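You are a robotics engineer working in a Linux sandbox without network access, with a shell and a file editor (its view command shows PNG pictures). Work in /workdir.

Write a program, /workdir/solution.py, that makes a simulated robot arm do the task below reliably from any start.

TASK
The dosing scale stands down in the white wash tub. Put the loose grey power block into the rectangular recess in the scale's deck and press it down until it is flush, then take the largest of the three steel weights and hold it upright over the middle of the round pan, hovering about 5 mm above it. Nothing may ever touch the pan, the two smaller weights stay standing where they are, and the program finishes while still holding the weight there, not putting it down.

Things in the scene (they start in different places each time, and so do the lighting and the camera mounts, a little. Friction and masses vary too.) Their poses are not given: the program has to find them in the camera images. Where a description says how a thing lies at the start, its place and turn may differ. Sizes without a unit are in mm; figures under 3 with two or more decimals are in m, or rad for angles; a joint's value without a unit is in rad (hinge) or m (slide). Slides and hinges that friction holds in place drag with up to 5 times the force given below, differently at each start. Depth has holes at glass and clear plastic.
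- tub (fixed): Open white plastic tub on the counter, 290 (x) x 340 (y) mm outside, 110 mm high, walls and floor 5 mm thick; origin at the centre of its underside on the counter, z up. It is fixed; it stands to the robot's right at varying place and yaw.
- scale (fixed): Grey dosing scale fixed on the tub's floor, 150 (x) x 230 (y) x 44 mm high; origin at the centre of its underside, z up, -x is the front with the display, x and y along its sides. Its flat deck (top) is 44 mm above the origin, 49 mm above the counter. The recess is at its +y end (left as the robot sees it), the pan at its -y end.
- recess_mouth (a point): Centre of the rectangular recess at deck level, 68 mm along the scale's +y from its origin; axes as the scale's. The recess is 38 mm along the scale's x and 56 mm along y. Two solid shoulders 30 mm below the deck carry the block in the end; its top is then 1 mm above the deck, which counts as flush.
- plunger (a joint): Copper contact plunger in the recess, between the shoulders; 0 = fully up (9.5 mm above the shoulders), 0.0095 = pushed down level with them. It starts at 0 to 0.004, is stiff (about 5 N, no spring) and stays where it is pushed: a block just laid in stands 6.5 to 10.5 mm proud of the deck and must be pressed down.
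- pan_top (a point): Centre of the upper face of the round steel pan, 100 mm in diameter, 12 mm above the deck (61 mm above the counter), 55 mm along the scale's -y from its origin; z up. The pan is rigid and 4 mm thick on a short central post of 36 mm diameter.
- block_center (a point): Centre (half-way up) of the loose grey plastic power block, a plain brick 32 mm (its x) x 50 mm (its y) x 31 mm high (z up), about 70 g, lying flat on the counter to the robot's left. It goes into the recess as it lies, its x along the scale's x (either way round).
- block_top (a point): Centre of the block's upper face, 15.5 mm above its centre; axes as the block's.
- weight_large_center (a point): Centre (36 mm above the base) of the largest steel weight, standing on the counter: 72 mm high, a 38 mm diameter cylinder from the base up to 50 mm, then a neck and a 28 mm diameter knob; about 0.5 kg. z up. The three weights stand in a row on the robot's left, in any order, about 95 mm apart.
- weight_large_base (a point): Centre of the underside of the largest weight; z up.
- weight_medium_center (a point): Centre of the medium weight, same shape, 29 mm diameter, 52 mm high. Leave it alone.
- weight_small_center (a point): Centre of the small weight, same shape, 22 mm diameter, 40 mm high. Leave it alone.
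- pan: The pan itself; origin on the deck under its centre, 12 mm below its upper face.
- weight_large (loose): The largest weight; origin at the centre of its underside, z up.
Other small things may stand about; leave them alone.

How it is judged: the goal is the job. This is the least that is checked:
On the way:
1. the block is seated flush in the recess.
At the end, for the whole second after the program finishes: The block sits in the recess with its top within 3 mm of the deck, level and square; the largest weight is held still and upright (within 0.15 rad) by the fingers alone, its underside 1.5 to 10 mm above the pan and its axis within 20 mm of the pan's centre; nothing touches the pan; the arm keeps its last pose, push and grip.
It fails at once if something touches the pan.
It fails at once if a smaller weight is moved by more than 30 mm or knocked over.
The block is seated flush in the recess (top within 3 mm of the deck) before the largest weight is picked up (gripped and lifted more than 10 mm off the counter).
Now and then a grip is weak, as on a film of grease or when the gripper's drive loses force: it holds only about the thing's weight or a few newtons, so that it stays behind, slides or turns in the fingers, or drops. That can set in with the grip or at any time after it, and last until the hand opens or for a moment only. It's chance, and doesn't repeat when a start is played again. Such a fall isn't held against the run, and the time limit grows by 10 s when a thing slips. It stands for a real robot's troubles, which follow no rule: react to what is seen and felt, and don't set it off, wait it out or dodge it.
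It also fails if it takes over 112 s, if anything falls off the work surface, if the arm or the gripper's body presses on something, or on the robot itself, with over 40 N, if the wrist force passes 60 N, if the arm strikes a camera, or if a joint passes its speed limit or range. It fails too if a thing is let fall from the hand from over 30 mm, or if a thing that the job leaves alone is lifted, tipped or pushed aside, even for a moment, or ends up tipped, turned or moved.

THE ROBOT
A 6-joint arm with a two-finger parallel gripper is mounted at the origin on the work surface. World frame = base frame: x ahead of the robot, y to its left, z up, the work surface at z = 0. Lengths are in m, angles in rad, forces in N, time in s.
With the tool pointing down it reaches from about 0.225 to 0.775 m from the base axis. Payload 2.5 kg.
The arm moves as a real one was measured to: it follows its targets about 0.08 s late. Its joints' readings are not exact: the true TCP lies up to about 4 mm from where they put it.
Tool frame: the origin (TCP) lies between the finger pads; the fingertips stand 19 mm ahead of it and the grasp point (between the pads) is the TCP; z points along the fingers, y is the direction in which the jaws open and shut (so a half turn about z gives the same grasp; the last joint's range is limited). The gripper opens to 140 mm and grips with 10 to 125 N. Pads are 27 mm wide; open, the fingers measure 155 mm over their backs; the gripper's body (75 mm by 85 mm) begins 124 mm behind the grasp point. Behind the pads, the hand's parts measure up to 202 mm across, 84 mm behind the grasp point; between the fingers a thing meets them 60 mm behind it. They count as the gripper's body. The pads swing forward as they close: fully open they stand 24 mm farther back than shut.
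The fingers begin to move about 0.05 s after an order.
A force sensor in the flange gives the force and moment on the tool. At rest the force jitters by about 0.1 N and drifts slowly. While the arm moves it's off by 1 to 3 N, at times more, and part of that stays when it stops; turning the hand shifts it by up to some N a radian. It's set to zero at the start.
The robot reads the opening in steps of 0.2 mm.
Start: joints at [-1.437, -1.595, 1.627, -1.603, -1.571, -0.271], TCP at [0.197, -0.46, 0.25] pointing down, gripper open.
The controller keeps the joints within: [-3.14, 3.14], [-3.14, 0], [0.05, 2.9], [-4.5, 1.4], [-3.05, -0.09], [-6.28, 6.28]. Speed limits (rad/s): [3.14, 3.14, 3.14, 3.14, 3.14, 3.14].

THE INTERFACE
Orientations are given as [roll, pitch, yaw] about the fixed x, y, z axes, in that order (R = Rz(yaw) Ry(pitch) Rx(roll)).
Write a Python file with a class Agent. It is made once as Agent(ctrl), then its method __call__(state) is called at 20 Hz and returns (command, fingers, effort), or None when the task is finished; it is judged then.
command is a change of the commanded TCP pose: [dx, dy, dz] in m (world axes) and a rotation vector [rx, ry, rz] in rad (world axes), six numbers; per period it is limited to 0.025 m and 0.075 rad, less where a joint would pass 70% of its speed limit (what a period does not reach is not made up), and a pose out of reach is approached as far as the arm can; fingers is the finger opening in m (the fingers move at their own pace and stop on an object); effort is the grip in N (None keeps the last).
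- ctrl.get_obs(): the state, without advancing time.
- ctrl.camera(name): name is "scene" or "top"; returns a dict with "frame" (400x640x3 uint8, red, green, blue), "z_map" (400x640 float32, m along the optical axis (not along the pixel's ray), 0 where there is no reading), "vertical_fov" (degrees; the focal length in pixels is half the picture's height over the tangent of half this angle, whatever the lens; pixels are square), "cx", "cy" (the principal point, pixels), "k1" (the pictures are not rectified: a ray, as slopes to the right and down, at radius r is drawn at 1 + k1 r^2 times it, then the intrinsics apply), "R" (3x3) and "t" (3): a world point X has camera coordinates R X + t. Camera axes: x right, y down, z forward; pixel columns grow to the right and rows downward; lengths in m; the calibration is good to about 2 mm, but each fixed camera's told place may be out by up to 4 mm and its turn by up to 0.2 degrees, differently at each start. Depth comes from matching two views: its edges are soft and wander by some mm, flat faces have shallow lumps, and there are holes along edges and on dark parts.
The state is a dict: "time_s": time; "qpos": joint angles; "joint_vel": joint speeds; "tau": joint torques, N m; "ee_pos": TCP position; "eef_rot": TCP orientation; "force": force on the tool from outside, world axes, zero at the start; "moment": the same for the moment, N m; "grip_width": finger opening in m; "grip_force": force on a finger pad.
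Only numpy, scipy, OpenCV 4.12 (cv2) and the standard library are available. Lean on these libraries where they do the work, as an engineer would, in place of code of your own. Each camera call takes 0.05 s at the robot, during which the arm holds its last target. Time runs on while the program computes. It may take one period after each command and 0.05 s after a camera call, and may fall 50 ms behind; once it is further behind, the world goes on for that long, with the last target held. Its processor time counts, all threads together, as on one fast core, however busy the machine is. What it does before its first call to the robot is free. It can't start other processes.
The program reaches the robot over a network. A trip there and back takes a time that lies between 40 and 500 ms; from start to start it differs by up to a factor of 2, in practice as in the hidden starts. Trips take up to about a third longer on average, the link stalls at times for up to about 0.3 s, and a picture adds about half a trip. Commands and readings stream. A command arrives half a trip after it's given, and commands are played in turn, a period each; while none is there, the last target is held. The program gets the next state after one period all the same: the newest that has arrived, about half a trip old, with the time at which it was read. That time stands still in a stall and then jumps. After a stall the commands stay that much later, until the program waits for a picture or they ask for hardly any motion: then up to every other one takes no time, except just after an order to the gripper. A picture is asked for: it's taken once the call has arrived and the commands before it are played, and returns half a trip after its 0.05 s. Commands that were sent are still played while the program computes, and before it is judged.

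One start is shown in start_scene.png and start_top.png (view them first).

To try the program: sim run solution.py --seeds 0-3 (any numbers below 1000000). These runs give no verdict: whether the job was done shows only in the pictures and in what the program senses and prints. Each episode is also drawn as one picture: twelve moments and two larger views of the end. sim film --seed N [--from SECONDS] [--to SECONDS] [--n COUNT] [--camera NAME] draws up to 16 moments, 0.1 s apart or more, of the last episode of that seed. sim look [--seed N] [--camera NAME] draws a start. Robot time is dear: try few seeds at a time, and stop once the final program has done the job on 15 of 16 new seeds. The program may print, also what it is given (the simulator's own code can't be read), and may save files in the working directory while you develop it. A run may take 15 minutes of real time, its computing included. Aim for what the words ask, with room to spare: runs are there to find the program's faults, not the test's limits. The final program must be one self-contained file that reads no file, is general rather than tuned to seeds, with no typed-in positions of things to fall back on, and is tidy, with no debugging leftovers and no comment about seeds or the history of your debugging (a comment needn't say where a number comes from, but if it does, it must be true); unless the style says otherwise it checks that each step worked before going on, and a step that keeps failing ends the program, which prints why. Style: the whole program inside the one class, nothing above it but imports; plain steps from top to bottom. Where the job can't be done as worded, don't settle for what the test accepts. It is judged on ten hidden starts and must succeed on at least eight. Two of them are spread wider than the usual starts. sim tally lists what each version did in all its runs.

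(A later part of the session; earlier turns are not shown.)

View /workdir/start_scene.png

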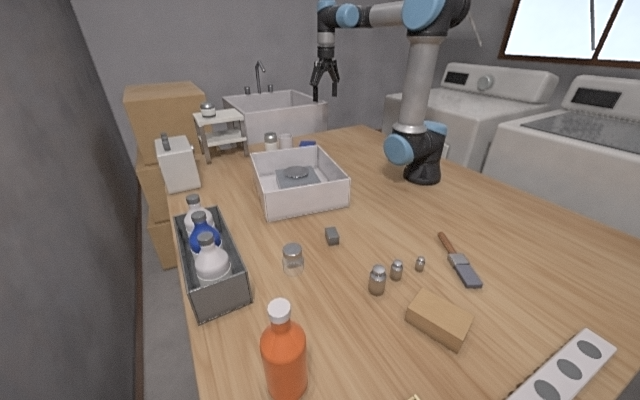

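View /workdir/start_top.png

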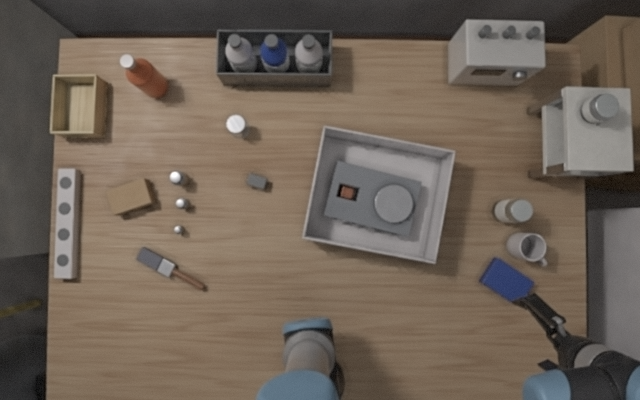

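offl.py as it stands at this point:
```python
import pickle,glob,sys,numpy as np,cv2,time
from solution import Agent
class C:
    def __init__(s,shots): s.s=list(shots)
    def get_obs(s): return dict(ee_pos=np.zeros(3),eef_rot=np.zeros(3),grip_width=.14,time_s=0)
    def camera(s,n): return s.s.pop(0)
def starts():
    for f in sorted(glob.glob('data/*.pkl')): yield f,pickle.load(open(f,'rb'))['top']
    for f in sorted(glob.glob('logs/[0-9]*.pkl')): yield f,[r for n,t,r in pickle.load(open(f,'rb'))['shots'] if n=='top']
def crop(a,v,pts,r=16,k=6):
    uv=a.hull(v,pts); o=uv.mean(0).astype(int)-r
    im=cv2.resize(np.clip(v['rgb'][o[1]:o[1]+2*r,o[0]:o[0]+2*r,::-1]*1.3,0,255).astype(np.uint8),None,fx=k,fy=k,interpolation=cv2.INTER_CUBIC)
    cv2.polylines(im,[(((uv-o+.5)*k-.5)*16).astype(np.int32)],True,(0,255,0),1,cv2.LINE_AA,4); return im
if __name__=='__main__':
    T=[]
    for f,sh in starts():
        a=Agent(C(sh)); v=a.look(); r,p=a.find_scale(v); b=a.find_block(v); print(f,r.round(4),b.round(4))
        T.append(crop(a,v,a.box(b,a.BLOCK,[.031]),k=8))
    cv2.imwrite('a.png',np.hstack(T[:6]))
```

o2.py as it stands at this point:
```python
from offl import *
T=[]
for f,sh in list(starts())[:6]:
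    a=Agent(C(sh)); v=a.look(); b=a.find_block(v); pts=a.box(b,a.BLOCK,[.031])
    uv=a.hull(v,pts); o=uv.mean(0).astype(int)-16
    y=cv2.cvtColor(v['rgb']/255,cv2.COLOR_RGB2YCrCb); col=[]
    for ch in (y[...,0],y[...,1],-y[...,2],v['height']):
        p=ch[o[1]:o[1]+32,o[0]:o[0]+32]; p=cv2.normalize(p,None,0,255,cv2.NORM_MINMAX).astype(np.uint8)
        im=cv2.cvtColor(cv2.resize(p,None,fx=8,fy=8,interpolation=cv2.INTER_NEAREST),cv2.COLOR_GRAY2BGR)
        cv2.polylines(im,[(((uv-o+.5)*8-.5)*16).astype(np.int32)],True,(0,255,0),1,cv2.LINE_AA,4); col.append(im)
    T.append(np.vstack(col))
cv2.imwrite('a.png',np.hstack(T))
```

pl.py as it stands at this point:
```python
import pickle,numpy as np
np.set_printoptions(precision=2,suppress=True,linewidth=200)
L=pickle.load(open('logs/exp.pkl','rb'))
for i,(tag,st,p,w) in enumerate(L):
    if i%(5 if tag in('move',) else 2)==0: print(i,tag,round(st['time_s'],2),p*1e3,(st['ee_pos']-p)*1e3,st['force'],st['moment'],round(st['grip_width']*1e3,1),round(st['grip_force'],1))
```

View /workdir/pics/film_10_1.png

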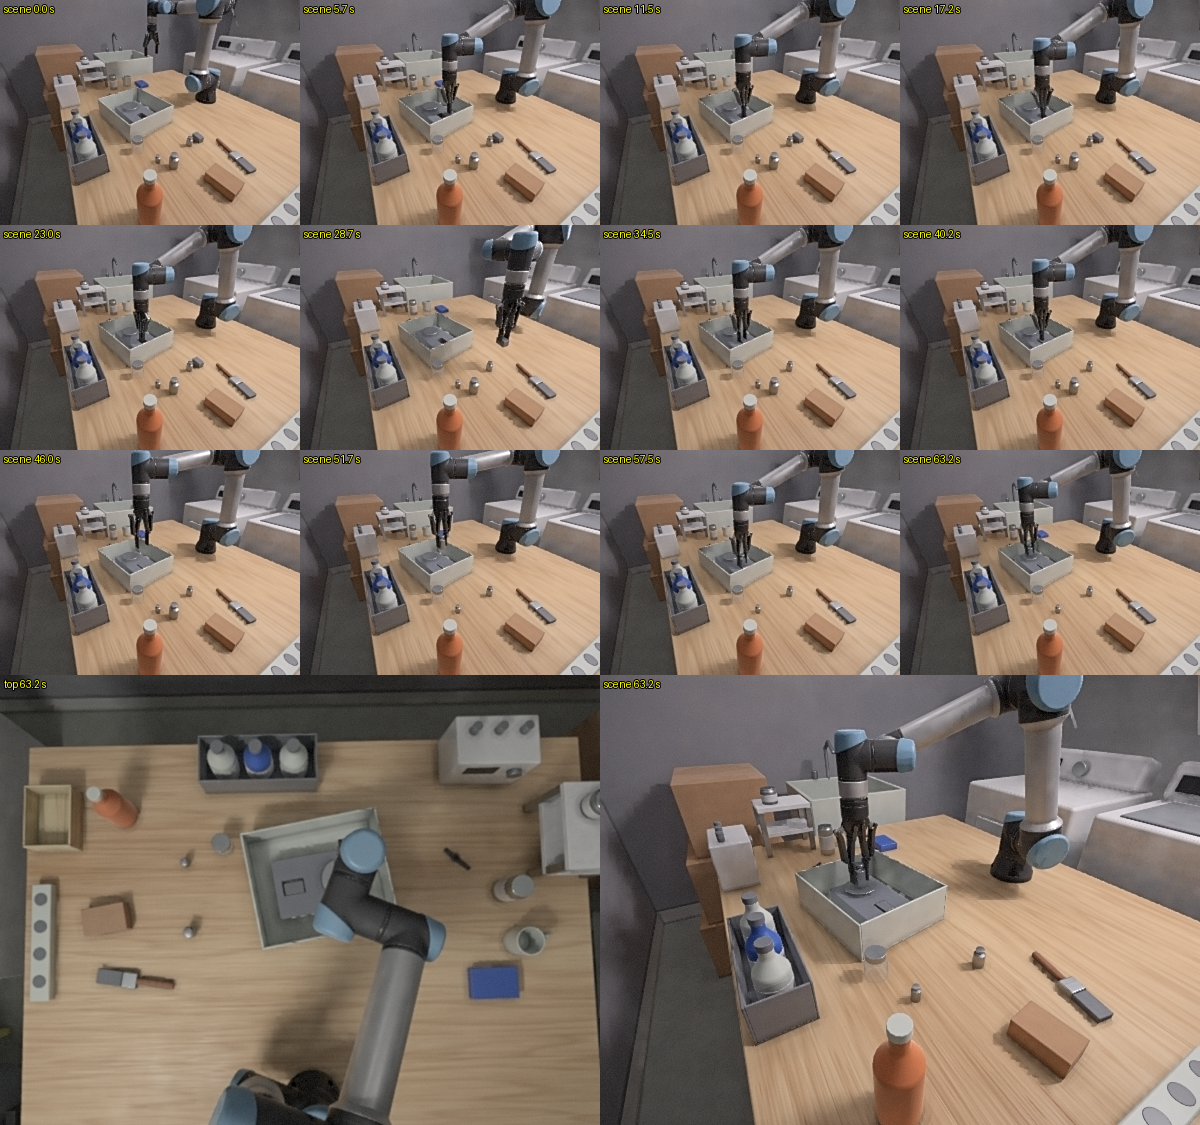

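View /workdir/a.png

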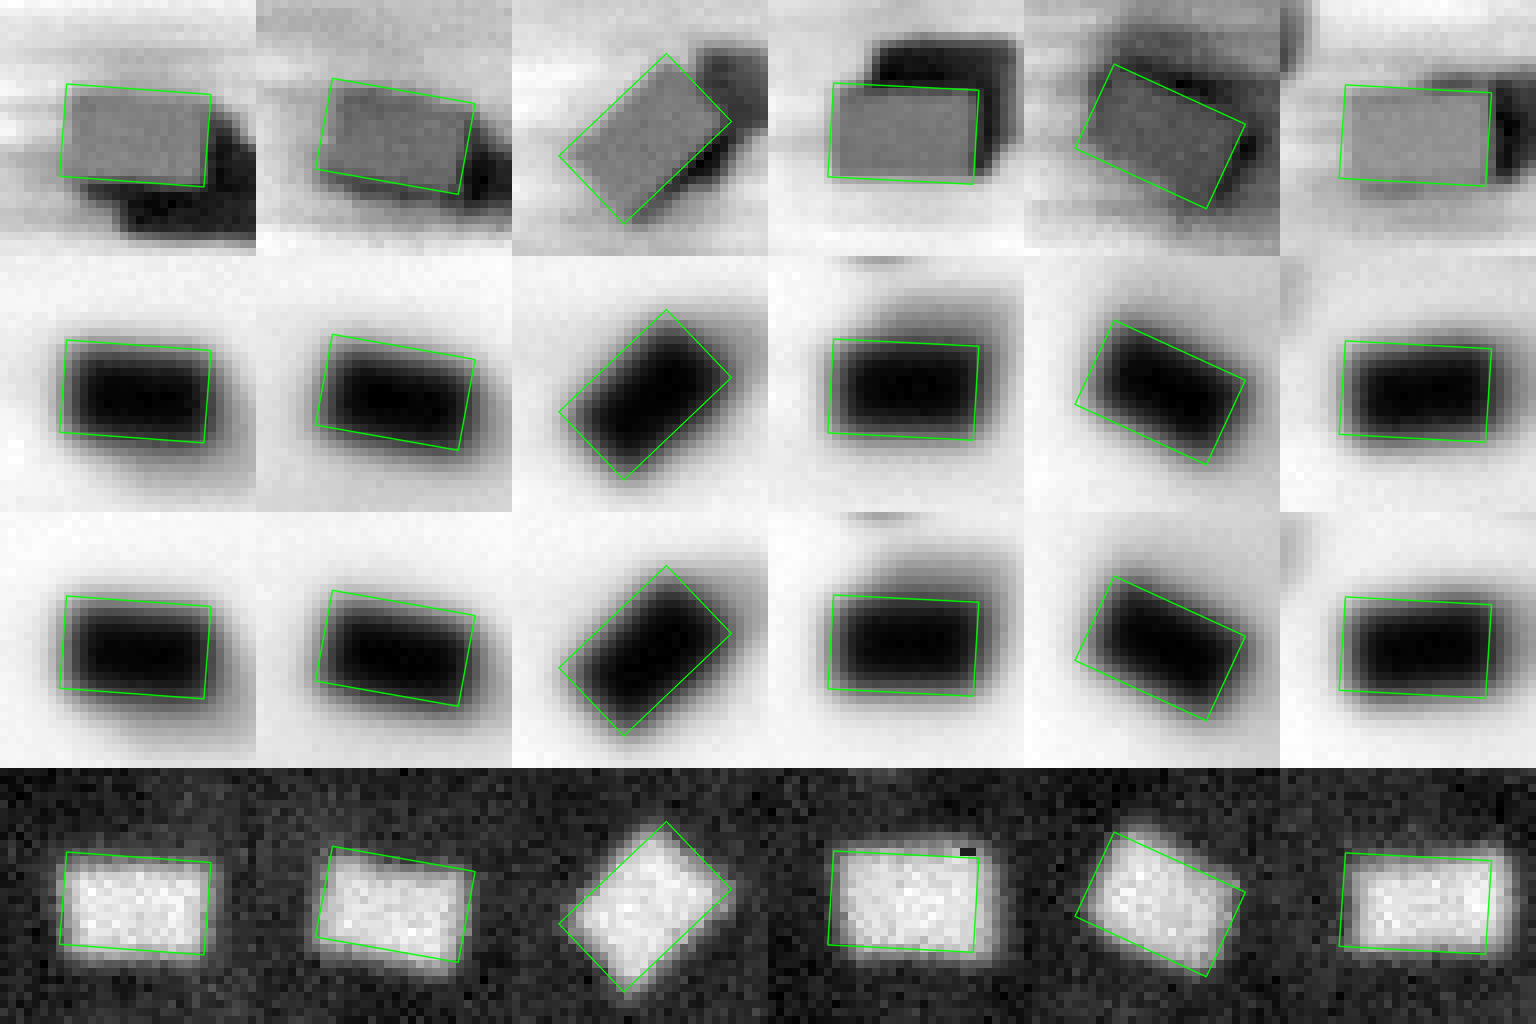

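```bash
cd /workdir; cat > o2.py <<'E'
from offl import *
T=[]
for f,sh in list(starts())[:6]:
  for pair in (sh[:2],sh[2:4]):
    a=Agent(C(pair)); v=a.look(); b=a.find_block(v)
    Y=cv2.cvtColor(v['rgb'],cv2.COLOR_RGB2GRAY); warm=v['rgb'][...,0]-v['rgb'][...,2]
    b1=a.fit(v,warm,b,lambda p:a.box(p,a.BLOCK,[0,.031]))
    c=a.hull(v,a.box(b1,a.BLOCK,[.031])).mean(0).round().astype(int); y0=np.median(Y[c[1]-2:c[1]+3,c[0]-2:c[0]+3])
    b2=a.fit(v,abs(Y-y0),b1,lambda p:a.box(p,a.BLOCK,[.031]))
    print(b1.round(4),((b-b1)*1e3).round(1),((b2-b1)*1e3).round(1))
  col=[]
  for bb,hs in((b1,[0,.031]),(b2,[.031])):
    uv=a.hull(v,a.box(bb,a.BLOCK,hs)); o=c-16
    p=Y[o[1]:o[1]+32,o[0]:o[0]+32]; p=cv2.normalize(p,None,0,255,cv2.NORM_MINMAX).astype(np.uint8)
    im=cv2.cvtColor(cv2.resize(p,None,fx=9,fy=9,interpolation=cv2.INTER_CUBIC),cv2.COLOR_GRAY2BGR)
    cv2.polylines(im,[(((uv-o+.5)*9-.5)*16).astype(np.int32)],True,(0,255,0),1,cv2.LINE_AA,4); col.append(im)
  T.append(np.vstack(col))
cv2.imwrite('a.png',np.hstack(T))
E
python3 o2.py
cat > pl.py <<'E'
import pickle,numpy as np,sys
np.set_printoptions(precision=2,suppress=True,linewidth=200)
L=pickle.load(open(sys.argv[1],'rb'))['log']
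if len(sys.argv)==2:
    last=None
    for tag,st,p,w in L:
        if tag!=last: print(round(st['time_s'],2),tag,(p*1e3).round(1)); last=tag
else:
  for i,(tag,st,p,w) in enumerate(L):
    if float(sys.argv[2])<=st['time_s']<=float(sys.argv[3]) and i%int(sys.argv[4])==0: print(tag[-22:],round(st['time_s'],2),(st['ee_pos']*1e3-[0,0,19]).round(1),round(p[2]*1e3,1),st['force'].round(1),st['moment'],round(st['grip_width']*1e3,1),round(st['grip_force'],1))
E
python3 pl.py logs/16947817.pkl; python3 pl.py logs/16947817.pkl 35 59 4
```

View /workdir/a.png

```text
[ 0.5391  0.1077 -0.0274] [  1.2   1.6 -23.6] [  0.4   1.1 -50.3]
[ 0.5392  0.1076 -0.0443] [ 1.1  1.5 -7.8] [  0.4   1.1 -18.9]
[ 0.5809  0.175  -0.1786] [ 2.3  0.  19.6] [ 2.3 -0.2 17.7]
[ 0.5815  0.175  -0.1952] [ 1.5 -0.1 48.3] [ 1.6 -0.2 45.6]
[0.5358 0.1985 0.773 ] [  1.    0.3 -12.8] [  1.1   0.  -37. ]
[0.5359 0.1981 0.7663] [ 1.4  0.1 15. ] [  1.    0.3 -30.8]
[ 0.3742  0.3087 -0.0108] [  0.2  -0.1 -56.8] [  0.3   0.1 -43. ]
[ 0.3741  0.3099 -0.0171] [  0.2  -1.4 -54.5] [  0.1  -1.2 -49.9]
[ 0.4766  0.1469 -0.4318] [-0.7  1.8 16.8] [-0.9  2.  28.3]
[ 0.4767  0.1472 -0.4143] [ -0.8   1.2 -30.3] [ -0.8   1.8 -30.4]
[0.5376 0.2888 0.0758] [  -0.5    1.4 -143.5] [-6.000e-01 -1.000e-01 -1.291e+02]
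[0.5379 0.2888 0.061 ] [ -1.2   0.9 -83.5] [  -0.8   -0.  -124.7]
0.0 gauge_deck/travel/move [ 197.5 -458.9  231.1]
3.02 gauge_deck/lower/lift/move [485.5 -81.4 168.7]
3.83 gauge_deck/lower/settle [485.5 -81.4  55. ]
4.43 gauge_deck/feel [485.5 -81.4  55. ]
4.6 gauge_deck/push/feel [485.5 -81.4  55. ]
4.84 gauge_deck/push [485.5 -81.4  54.7]
8.84 gauge_deck/pause [485.5 -81.4  47.2]
9.79 gauge_deck/feel [485.5 -81.4  47.2]
9.98 gauge_deck/lift/move [485.5 -81.4  48.2]
10.19 gauge_recess/move [487.  -81.7  53.9]
10.63 gauge_recess/settle [530.  -87.8  53.9]
11.14 gauge_recess/enter/push/feel [530.  -87.8  53.9]
11.34 gauge_recess/enter/push [530.  -87.8  53.6]
13.25 gauge_recess/enter/lift/move [530.  -87.8  49.6]
13.65 gauge_recess/enter/settle [530.  -87.8  40.9]
14.14 gauge_recess/move [530.  -87.8  40.9]
14.17 gauge_recess/feel [530.  -87.8  40.9]
14.4 gauge_recess/fingers [530.  -87.8  40.9]
15.15 gauge_recess/feel [530.  -87.8  40.9]
15.35 gauge_recess/fingers [530.  -87.8  40.9]
15.93 gauge_recess/move [530.  -87.8  40.9]
17.68 gauge_recess/settle [524.2 -87.   40.9]
18.15 gauge_recess/feel [524.2 -87.   40.9]
18.34 gauge_recess/fingers [524.2 -87.   40.9]
19.19 gauge_recess/feel [524.2 -87.   40.9]
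19.37 gauge_recess/fingers [524.2 -87.   40.9]
20.04 lay_in_block/grasp/travel/lift/move [524.2 -87.   42.5]
20.8 lay_in_block/grasp/travel/move [524.3 -85.4 168.9]
21.93 lay_in_block/grasp/lower/lift/move [531.  195.3 167.9]
22.99 lay_in_block/grasp/lower/settle [531.  195.3  17.9]
23.56 lay_in_block/grasp/fingers [531.  195.3  17.9]
24.27 lay_in_block/travel/lift/move [531.  195.3  19.6]
25.06 lay_in_block/travel/move [530.9 193.7 168.9]
26.24 lay_in_block/lower/lift/move [523.7 -90.7 167.4]
26.92 lay_in_block/lower/settle [523.7 -90.7  69.9]
27.64 lay_in_block/enter/push/feel [523.7 -90.7  69.9]
27.84 lay_in_block/enter/push [523.7 -90.7  69.6]
30.32 lay_in_block/enter/lift/move [523.7 -90.7  64.7]
31.08 lay_in_block/enter/settle [523.7 -90.7  49.9]
31.51 lay_in_block/fingers [523.7 -90.7  49.9]
32.04 lay_in_block/lift/move [523.7 -90.7  51.1]
32.26 lay_in_block/settle [523.7 -90.7  61.9]
32.89 press_block/fingers [523.7 -90.7  61.9]
33.47 press_block/move [523.7 -90.7  60.9]
33.55 press_block/settle [523.7 -90.7  59.9]
34.03 press_block/feel [523.7 -90.7  59.9]
34.25 press_block/push/feel [523.7 -90.7  59.9]
34.39 press_block/push [523.7 -90.7  59.6]
40.82 press_block/pause [523.7 -90.7  47.7]
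41.13 press_block/feel [523.7 -90.7  47.7]
41.32 hover_weight/grasp/travel/lift/move [523.7 -90.7  49.5]
42.02 hover_weight/grasp/travel/move [523.6 -89.8 168.9]
44.02 hover_weight/grasp/lower/lift/move [475.9 418.2 167.9]
45.2 hover_weight/grasp/lower/settle [475.9 418.2  10.9]
45.75 hover_weight/grasp/fingers [475.9 418.2  10.9]
46.44 hover_weight/travel/lift/move [475.9 418.2  12.7]
47.23 hover_weight/travel/move [476.  417.3 168.9]
49.3 hover_weight/lower/lift/move [523.7 -90.7 167.4]
49.85 hover_weight/lower/settle [523.7 -90.7 105.9]
51.36 hover_weight/move [523.7 -90.7 105.6]
52.43 hover_weight/settle [523.7 -90.7  63.9]
53.93 hover_weight/push/feel [523.7 -90.7  63.9]
54.11 hover_weight/push [523.7 -90.7  63.6]
55.55 hover_weight/lift/move [523.7 -90.7  61.6]
55.87 hover_weight/move [523.5 -92.   86.9]
57.07 hover_weight/settle [ 506.4 -212.3   76.9]
58.6  [ 506.4 -212.3   76.9]
press_block/push 35.1 [523.7 -90.7  58.4] 56.9 [ 4.1 -1.7 -0.1] [-0.06 -0.13  0.  ] 0.0 0.0
press_block/push 35.3 [523.7 -90.7  58.2] 56.7 [ 3.5 -1.7 -0.2] [-0.07 -0.13 -0.01] 0.0 0.0
press_block/push 35.5 [523.7 -90.7  57.4] 55.9 [ 3.8 -2.1  0.1] [-0.08 -0.14 -0.01] 0.0 0.0
press_block/push 35.7 [523.7 -90.7  56.7] 55.2 [ 3.5 -2.2 -0.1] [-0.08 -0.13 -0.01] 0.0 0.0
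press_block/push 35.9 [523.7 -90.7  56.1] 54.5 [ 3.4 -2.2  0.5] [-0.09 -0.12 -0.01] 0.0 0.0
press_block/push 36.04 [523.8 -90.8  55.8] 54.2 [ 2.1 -1.6  7.3] [ 0.04  0.39 -0.01] 0.0 3.4
press_block/push 36.29 [524.  -90.9  55.5] 54.0 [ 1.6 -1.1 10.2] [ 0.17  0.62 -0.  ] 0.0 5.0
press_block/push 36.48 [524.  -90.9  54.9] 53.4 [ 1.8 -1.1 10.1] [ 0.16  0.59 -0.01] 0.0 4.9
press_block/push 36.69 [524.  -90.9  54.8] 53.3 [ 1.6 -0.7 10. ] [0.17 0.63 0.  ] 0.0 5.0
press_block/push 36.88 [524.  -90.9  54.3] 52.8 [ 1.6 -0.8 10.3] [ 0.16  0.6  -0.01] 0.0 5.0
press_block/push 37.08 [524.  -90.9  54. ] 52.5 [ 1.7 -1.1 10.4] [0.16 0.62 0.  ] 0.0 5.0
press_block/push 37.28 [524.  -90.9  53.6] 52.1 [ 1.7 -1.2 10.2] [0.16 0.62 0.  ] 0.0 5.0
press_block/push 37.5 [524.  -90.9  53.2] 51.7 [ 2.1 -1.7 10.5] [ 0.15  0.6  -0.01] 0.0 5.0
press_block/push 37.68 [524.  -90.9  52.9] 51.3 [ 1.6 -1.5 10.4] [0.14 0.61 0.  ] 0.0 5.0
press_block/push 37.86 [524.  -90.9  52.4] 50.9 [ 1.5 -1.6 10.5] [ 0.15  0.58 -0.02] 0.0 5.0
press_block/push 38.07 [524.  -90.9  52.1] 50.6 [ 1.5 -1.2 10.4] [0.16 0.61 0.01] 0.0 5.0
press_block/push 38.25 [524.  -90.9  51.8] 50.2 [ 1.7 -1.7 10.2] [ 0.15  0.59 -0.01] 0.0 5.0
press_block/push 38.47 [524.  -90.9  51.4] 49.9 [ 2.2 -1.5 10.4] [ 0.15  0.59 -0.01] 0.0 5.0
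press_block/push 38.68 [524.  -90.9  51.2] 49.6 [ 2.3 -1.4 10.4] [ 0.16  0.61 -0.  ] 0.0 5.0
press_block/push 38.9 [524.  -90.9  50.6] 49.1 [ 2.3 -1.5 10.3] [0.15 0.6  0.  ] 0.0 5.0
press_block/push 39.03 [524.  -90.9  50.4] 48.9 [ 2.2 -1.3 10. ] [ 0.16  0.58 -0.  ] 0.0 5.0
press_block/push 39.22 [524.  -90.9  50.1] 48.5 [ 1.7 -0.8 10.1] [0.18 0.62 0.01] 0.0 5.0
press_block/push 39.48 [524.  -90.9  49.6] 48.1 [ 2.  -0.8 10.3] [0.18 0.6  0.01] 0.0 4.9
press_block/push 39.68 [524.  -90.9  49.4] 47.8 [ 2.  -0.7 10.6] [ 0.18  0.62 -0.01] 0.0 5.0
press_block/push 39.9 [524.1 -90.9  49. ] 47.7 [ 1.1  0.1 14.2] [ 0.43  0.97 -0.  ] 0.0 7.0
press_block/push 40.08 [524.2 -90.9  48.9] 47.7 [ 0.2  0.3 15.8] [ 0.46  1.05 -0.01] 0.0 7.7
press_block/push 40.29 [524.3 -91.   48.9] 47.7 [-0.5  0.9 18.9] [ 0.6   1.37 -0.  ] 0.0 9.3
press_block/push 40.5 [524.3 -91.   48.9] 47.7 [-0.3  0.6 18.9] [0.6  1.37 0.01] 0.0 9.3
press_block/push 40.7 [524.3 -91.   48.9] 47.7 [-0.2  0.5 18.8] [ 0.6   1.37 -0.  ] 0.0 9.3
press_block/pause 40.82 [524.3 -91.   48.9] 47.7 [ 0.1  0.8 19. ] [ 0.6   1.38 -0.01] 0.0 9.3
press_block/pause 41.05 [524.3 -91.   48.9] 47.7 [-0.1  0.6 18.9] [ 0.59  1.36 -0.  ] 0.0 9.3
press_block/feel 41.27 [524.3 -91.   48.9] 47.7 [-0.4  0.6 18.9] [ 0.6   1.36 -0.  ] 0.0 9.3
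grasp/travel/lift/move 41.44 [524.3 -91.   48.9] 71.7 [-0.3  0.9 18.9] [0.59 1.37 0.01] 0.0 9.3
grasp/travel/lift/move 41.65 [524.3 -91.   48.9] 121.2 [-0.3  0.6 18.9] [0.59 1.37 0.01] 0.0 9.3
grasp/travel/lift/move 41.89 [523.3 -90.6  61.9] 162.2 [ 3.  -1.6 -1.4] [-0.04 -0.13 -0.01] 39.1 0.0
ight/grasp/travel/move 42.08 [523.7 -90.8 103.1] 168.9 [ 4.8 -1.   0.1] [-0.06 -0.15  0.  ] 54.1 0.0
ight/grasp/travel/move 42.29 [524.  -90.9 153.5] 168.9 [ 4.6 -2.2  0.9] [-0.08 -0.12  0.  ] 54.1 0.0
ight/grasp/travel/move 42.49 [523.7 -89.5 169. ] 168.9 [ 3.8 -2.9  0.3] [-0.17 -0.14 -0.  ] 54.1 0.0
ight/grasp/travel/move 42.67 [522.  -72.5 168.8] 168.9 [ 4.9 -3.2  0.1] [-0.2  -0.15  0.  ] 54.1 0.0
ight/grasp/travel/move 42.87 [518.7 -36.6 168.9] 168.9 [ 4.6 -2.2 -1.1] [-0.2  -0.13 -0.  ] 54.1 0.0
ight/grasp/travel/move 43.09 [512.8  26.8 168.9] 168.9 [ 4.2 -2.3  0.5] [-0.13 -0.14 -0.01] 54.1 0.0
ight/grasp/travel/move 43.24 [508.1  77.3 168.9] 168.9 [ 3.2 -1.5  0.7] [-0.09 -0.15  0.  ] 54.1 0.0
ight/grasp/travel/move 43.44 [501.3 150.1 168.9] 168.9 [ 3.9 -3.  -0.8] [-0.11 -0.14 -0.01] 54.1 0.0
ight/grasp/travel/move 43.7 [492.6 242.3 169. ] 168.9 [ 4.9 -2.6  0. ] [-0.12 -0.14  0.  ] 54.1 0.0
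ight/grasp/travel/move 43.86 [487.6 295.8 169. ] 168.9 [ 2.9 -2.1  0.1] [-0.03 -0.14  0.  ] 54.1 0.0
/grasp/lower/lift/move 44.02 [483.  343.2 168.9] 167.9 [ 3.4 -1.7  0.2] [-0.02 -0.14 -0.01] 54.1 0.0
/grasp/lower/lift/move 44.27 [478.6 389.7 168.9] 148.1 [ 4.7 -1.5 -0.4] [-0.1  -0.16 -0.01] 54.1 0.0
/grasp/lower/lift/move 44.45 [476.4 412.7 168.8] 111.2 [ 3.4  0.3 -0.9] [ 0.06 -0.13 -0.  ] 54.1 0.0
/grasp/lower/lift/move 44.68 [476.  418.3 163.8] 68.6 [ 3.7 -1.9  1.1] [-0.08 -0.14  0.01] 54.1 0.0
/grasp/lower/lift/move 44.9 [476.1 418.3 134.6] 31.7 [ 4.4 -0.7  1.4] [-0.07 -0.16 -0.  ] 54.1 0.0
/grasp/lower/lift/move 45.1 [476.  418.3  94.2] 11.8 [ 3.3 -2.5  0.2] [-0.08 -0.14 -0.01] 54.1 0.0
ght/grasp/lower/settle 45.3 [475.9 418.2  52.6] 10.9 [ 2.9 -1.1 -0.9] [-0.07 -0.14  0.  ] 54.1 0.0
ght/grasp/lower/settle 45.49 [475.7 418.1  22.2] 10.9 [ 3.4 -2.9 -0.8] [-0.08 -0.14 -0.01] 54.1 0.0
ght/grasp/lower/settle 45.69 [475.7 418.1  10.8] 10.9 [ 3.3 -2.  -0.1] [-0.09 -0.14 -0.  ] 54.1 0.0
r_weight/grasp/fingers 45.88 [475.9 418.2  10.9] 10.9 [ 3.5 -1.6  0.4] [-0.07 -0.14 -0.  ] 54.1 0.0
r_weight/grasp/fingers 46.08 [475.9 418.2  10.9] 10.9 [ 3.6 -1.7  0. ] [-0.07 -0.14  0.  ] 54.1 0.0
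r_weight/grasp/fingers 46.28 [476.2 418.3  11.3] 10.9 [ 4.2 -1.4  3.3] [-0.02 -0.33 -0.01] 36.8 18.9
eight/travel/lift/move 46.47 [476.2 418.3  11.2] 17.7 [ 4.5 -1.4  2.8] [-0.01 -0.33  0.  ] 36.8 19.0
eight/travel/lift/move 46.67 [476.2 418.3  11.3] 60.9 [ 4.1 -1.4  3. ] [-0.01 -0.34  0.01] 36.8 19.0
eight/travel/lift/move 46.86 [475.7 418.1  11.6] 118.9 [ 4.2 -1.2 -6.9] [-0.05 -0.16  0.01] 36.8 18.3
eight/travel/lift/move 47.1 [475.4 417.9  48.4] 162.1 [ 3.6 -1.2 -5. ] [-0.07 -0.17  0.  ] 36.8 18.3
ver_weight/travel/move 47.27 [475.7 418.1  96.2] 168.9 [ 3.3 -1.1 -6.1] [-0.08 -0.11 -0.  ] 36.8 18.3
ver_weight/travel/move 47.47 [475.9 418.2 146.2] 168.9 [ 3.3 -2.1 -4.2] [-0.09 -0.12 -0.  ] 36.8 18.3
ver_weight/travel/move 47.69 [475.9 417.2 168.6] 168.9 [ 3.6 -0.8 -4.4] [ 0.12 -0.11 -0.  ] 36.8 18.3
ver_weight/travel/move 47.88 [477.2 401.1 168.3] 168.9 [ 4.8  1.1 -5.3] [ 0.17 -0.12 -0.  ] 36.8 18.3
ver_weight/travel/move 48.07 [480.7 364.  168.3] 168.9 [ 3.7 -0.5 -5.7] [ 0.09 -0.12  0.  ] 36.8 18.3
ver_weight/travel/move 48.3 [487.1 297.9 168.4] 168.9 [ 3.6 -1.7 -4.9] [-0.   -0.16 -0.  ] 36.8 18.3
ver_weight/travel/move 48.46 [492.2 244.1 168.5] 168.9 [ 4.6 -0.9 -6.2] [-0.04 -0.17 -0.  ] 36.8 18.3
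ver_weight/travel/move 48.67 [499.1 170.9 168.5] 168.9 [ 4.2 -2.  -4.5] [ 0.04 -0.15  0.01] 36.8 18.3
ver_weight/travel/move 48.89 [506.8  88.5 168.5] 168.9 [ 4.3 -2.4 -5.6] [-0.11 -0.15  0.  ] 36.8 18.3
ver_weight/travel/move 49.02 [510.8  45.3 168.5] 168.9 [ 5.4 -3.1 -4.5] [-0.14 -0.13 -0.01] 36.8 18.3
weight/lower/lift/move 49.3 [518.5 -37.  168.4] 167.4 [ 4.5 -1.8 -3.9] [-0.22 -0.13 -0.01] 36.8 18.3
weight/lower/lift/move 49.45 [521.3 -67.5 168.4] 141.7 [ 4.5 -2.7 -4.2] [-0.24 -0.15  0.  ] 36.8 18.3
weight/lower/lift/move 49.7 [523.4 -90.3 168.2] 111.4 [ 4.2 -2.7 -4. ] [-0.21 -0.16 -0.  ] 36.8 18.3
er_weight/lower/settle 49.89 [523.7 -90.8 152.4] 105.9 [ 4.3 -1.4 -3.8] [-0.08 -0.13 -0.01] 36.8 18.3
er_weight/lower/settle 50.08 [523.4 -90.6 122.5] 105.9 [ 5.3 -1.7 -6.4] [-0.08 -0.16  0.  ] 36.8 18.3
er_weight/lower/settle 50.28 [523.1 -90.5 105.5] 105.9 [ 4.1 -1.8 -5.4] [-0.07 -0.13  0.  ] 36.8 18.3
er_weight/lower/settle 50.45 [523.4 -90.6 105.4] 105.9 [ 4.2 -1.6 -4.8] [-0.07 -0.13 -0.01] 36.8 18.3
er_weight/lower/settle 50.68 [523.4 -90.6 105.5] 105.9 [ 4.1 -1.4 -4.6] [-0.06 -0.13 -0.  ] 36.8 18.3
er_weight/lower/settle 50.9 [523.4 -90.6 105.4] 105.9 [ 3.9 -1.8 -4.9] [-0.06 -0.14  0.  ] 36.8 18.3
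er_weight/lower/settle 51.1 [523.4 -90.6 105.4] 105.9 [ 3.9 -1.5 -5. ] [-0.06 -0.13 -0.  ] 36.8 18.3
er_weight/lower/settle 51.3 [523.4 -90.6 105.5] 105.9 [ 4.  -1.5 -4.8] [-0.05 -0.14 -0.01] 36.8 18.3
hover_weight/move 51.48 [523.4 -90.6 105.5] 103.6 [ 4.1 -1.6 -4.9] [-0.06 -0.14 -0.01] 36.8 18.3
hover_weight/move 51.7 [523.4 -90.6 105.4] 95.0 [ 3.8 -1.6 -4.7] [-0.07 -0.15 -0.01] 36.8 18.3
hover_weight/move 51.88 [523.4 -90.6 104.5] 83.4 [ 3.6 -1.6 -4.7] [-0.07 -0.14  0.01] 36.8 18.3
hover_weight/move 52.1 [523.4 -90.6  96.8] 72.2 [ 3.9 -1.6 -5. ] [-0.08 -0.12  0.01] 36.8 18.3
hover_weight/move 52.22 [523.4 -90.6  90.6] 65.0 [ 4.3 -1.5 -5.1] [-0.07 -0.15  0.  ] 36.8 18.3
hover_weight/settle 52.46 [523.3 -90.6  76.4] 63.9 [ 3.7 -2.3 -3.9] [-0.09 -0.14 -0.01] 36.8 18.3
hover_weight/settle 52.66 [523.3 -90.6  67.1] 63.9 [ 4.4 -1.7 -5.8] [-0.09 -0.15 -0.01] 36.8 18.3
hover_weight/settle 52.88 [523.3 -90.6  63.4] 63.9 [ 4.2 -1.9 -4.9] [-0.08 -0.16 -0.01] 36.8 18.3
hover_weight/settle 53.1 [523.3 -90.6  63.5] 63.9 [ 4.  -1.6 -4.8] [-0.07 -0.14 -0.  ] 36.8 18.3
hover_weight/settle 53.28 [523.3 -90.6  63.5] 63.9 [ 4.3 -1.9 -5. ] [-0.06 -0.15  0.01] 36.8 18.3
hover_weight/settle 53.45 [523.3 -90.6  63.5] 63.9 [ 4.4 -1.8 -4.7] [-0.08 -0.14  0.  ] 36.8 18.3
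hover_weight/settle 53.67 [523.4 -90.6  63.5] 63.9 [ 4.2 -1.8 -4.7] [-0.07 -0.15  0.01] 36.8 18.3
hover_weight/settle 53.9 [523.4 -90.6  63.5] 63.9 [ 4.3 -2.  -4.7] [-0.07 -0.15 -0.  ] 36.8 18.3
hover_weight/push/feel 54.09 [523.3 -90.6  63.5] 63.9 [ 4.3 -1.7 -5. ] [-0.07 -0.15 -0.  ] 36.8 18.3
hover_weight/push 54.26 [523.4 -90.6  63.5] 62.7 [ 4.3 -2.1 -4.8] [-0.07 -0.14  0.  ] 36.8 18.3
hover_weight/push 54.5 [523.3 -90.6  63.5] 62.7 [ 4.5 -1.5 -5.1] [-0.08 -0.14 -0.  ] 36.8 18.3
hover_weight/push 54.68 [523.4 -90.6  62.8] 62.1 [ 4.3 -1.7 -4.9] [-0.07 -0.15 -0.01] 36.8 18.3
hover_weight/push 54.82 [523.3 -90.6  62.2] 61.4 [ 4.2 -1.7 -4.7] [-0.07 -0.14  0.01] 36.8 18.3
hover_weight/push 55.08 [523.4 -90.6  61.9] 61.1 [ 3.7 -1.6 -5. ] [-0.06 -0.14 -0.01] 36.8 18.3
hover_weight/push 55.27 [523.3 -90.6  61.2] 60.4 [ 4.  -1.6 -5. ] [-0.06 -0.14 -0.  ] 36.8 18.3
hover_weight/push 55.5 [523.4 -90.6  61. ] 60.2 [ 3.3 -1.3 -1.4] [0.06 0.19 0.  ] 36.8 18.6
hover_weight/lift/move 55.7 [523.7 -90.8  60.8] 76.4 [ 0.9 -0.4  9.2] [ 0.41  1.11 -0.  ] 36.8 19.5
hover_weight/move 55.87 [523.8 -90.8  60.8] 86.9 [ 0.6 -0.1 11. ] [ 0.47  1.26 -0.01] 36.8 19.7
hover_weight/move 56.09 [523.1 -90.5  69.1] 86.9 [ 4.2 -2.8 -6.1] [-0.08 -0.13 -0.02] 36.8 18.3
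hover_weight/move 56.28 [523.6 -90.8  85.7] 86.9 [ 3.7 -1.2 -4.2] [ 0.06 -0.17 -0.  ] 36.8 18.3
hover_weight/move 56.49 [ 521.2 -106.2   86.5] 86.9 [ 4.4 -1.7 -4.3] [ 0.13 -0.17  0.01] 36.8 18.3
hover_weight/move 56.68 [ 516.2 -141.7   86.5] 86.9 [ 4.7 -1.  -5.2] [ 0.   -0.14  0.  ] 36.8 18.3
hover_weight/move 56.83 [ 511.7 -173.2   86.5] 80.8 [ 3.9 -3.3 -4.7] [-0.17 -0.1  -0.  ] 36.8 18.3
hover_weight/settle 57.07 [ 506.9 -206.6   86.4] 76.9 [ 3.2 -1.9 -4.9] [-0.27 -0.1  -0.  ] 36.8 18.3
hover_weight/settle 57.24 [ 506.1 -212.2   85.2] 76.9 [ 3.6 -1.8 -4.4] [-0.09 -0.13  0.01] 36.8 18.3
hover_weight/settle 57.5 [ 506.  -212.    76.8] 76.9 [ 4.4 -1.7 -5.6] [-0.06 -0.14  0.01] 36.8 18.3
hover_weight/settle 57.69 [ 506.1 -212.    76.4] 76.9 [ 4.  -2.  -4.5] [-0.09 -0.13 -0.  ] 36.8 18.3
hover_weight/settle 57.9 [ 506.1 -212.    76.5] 76.9 [ 4.  -1.9 -4.8] [-0.07 -0.15 -0.  ] 36.8 18.3
hover_weight/settle 58.1 [ 506.1 -212.1   76.5] 76.9 [ 4.2 -1.9 -4.6] [-0.07 -0.13  0.  ] 36.8 18.3
hover_weight/settle 58.28 [ 506.1 -212.    76.5] 76.9 [ 3.9 -1.7 -4.8] [-0.07 -0.14  0.  ] 36.8 18.3
hover_weight/settle 58.49 [ 506.1 -212.    76.5] 76.9 [ 4.  -1.7 -4.7] [-0.06 -0.14  0.  ] 36.8 18.3
```

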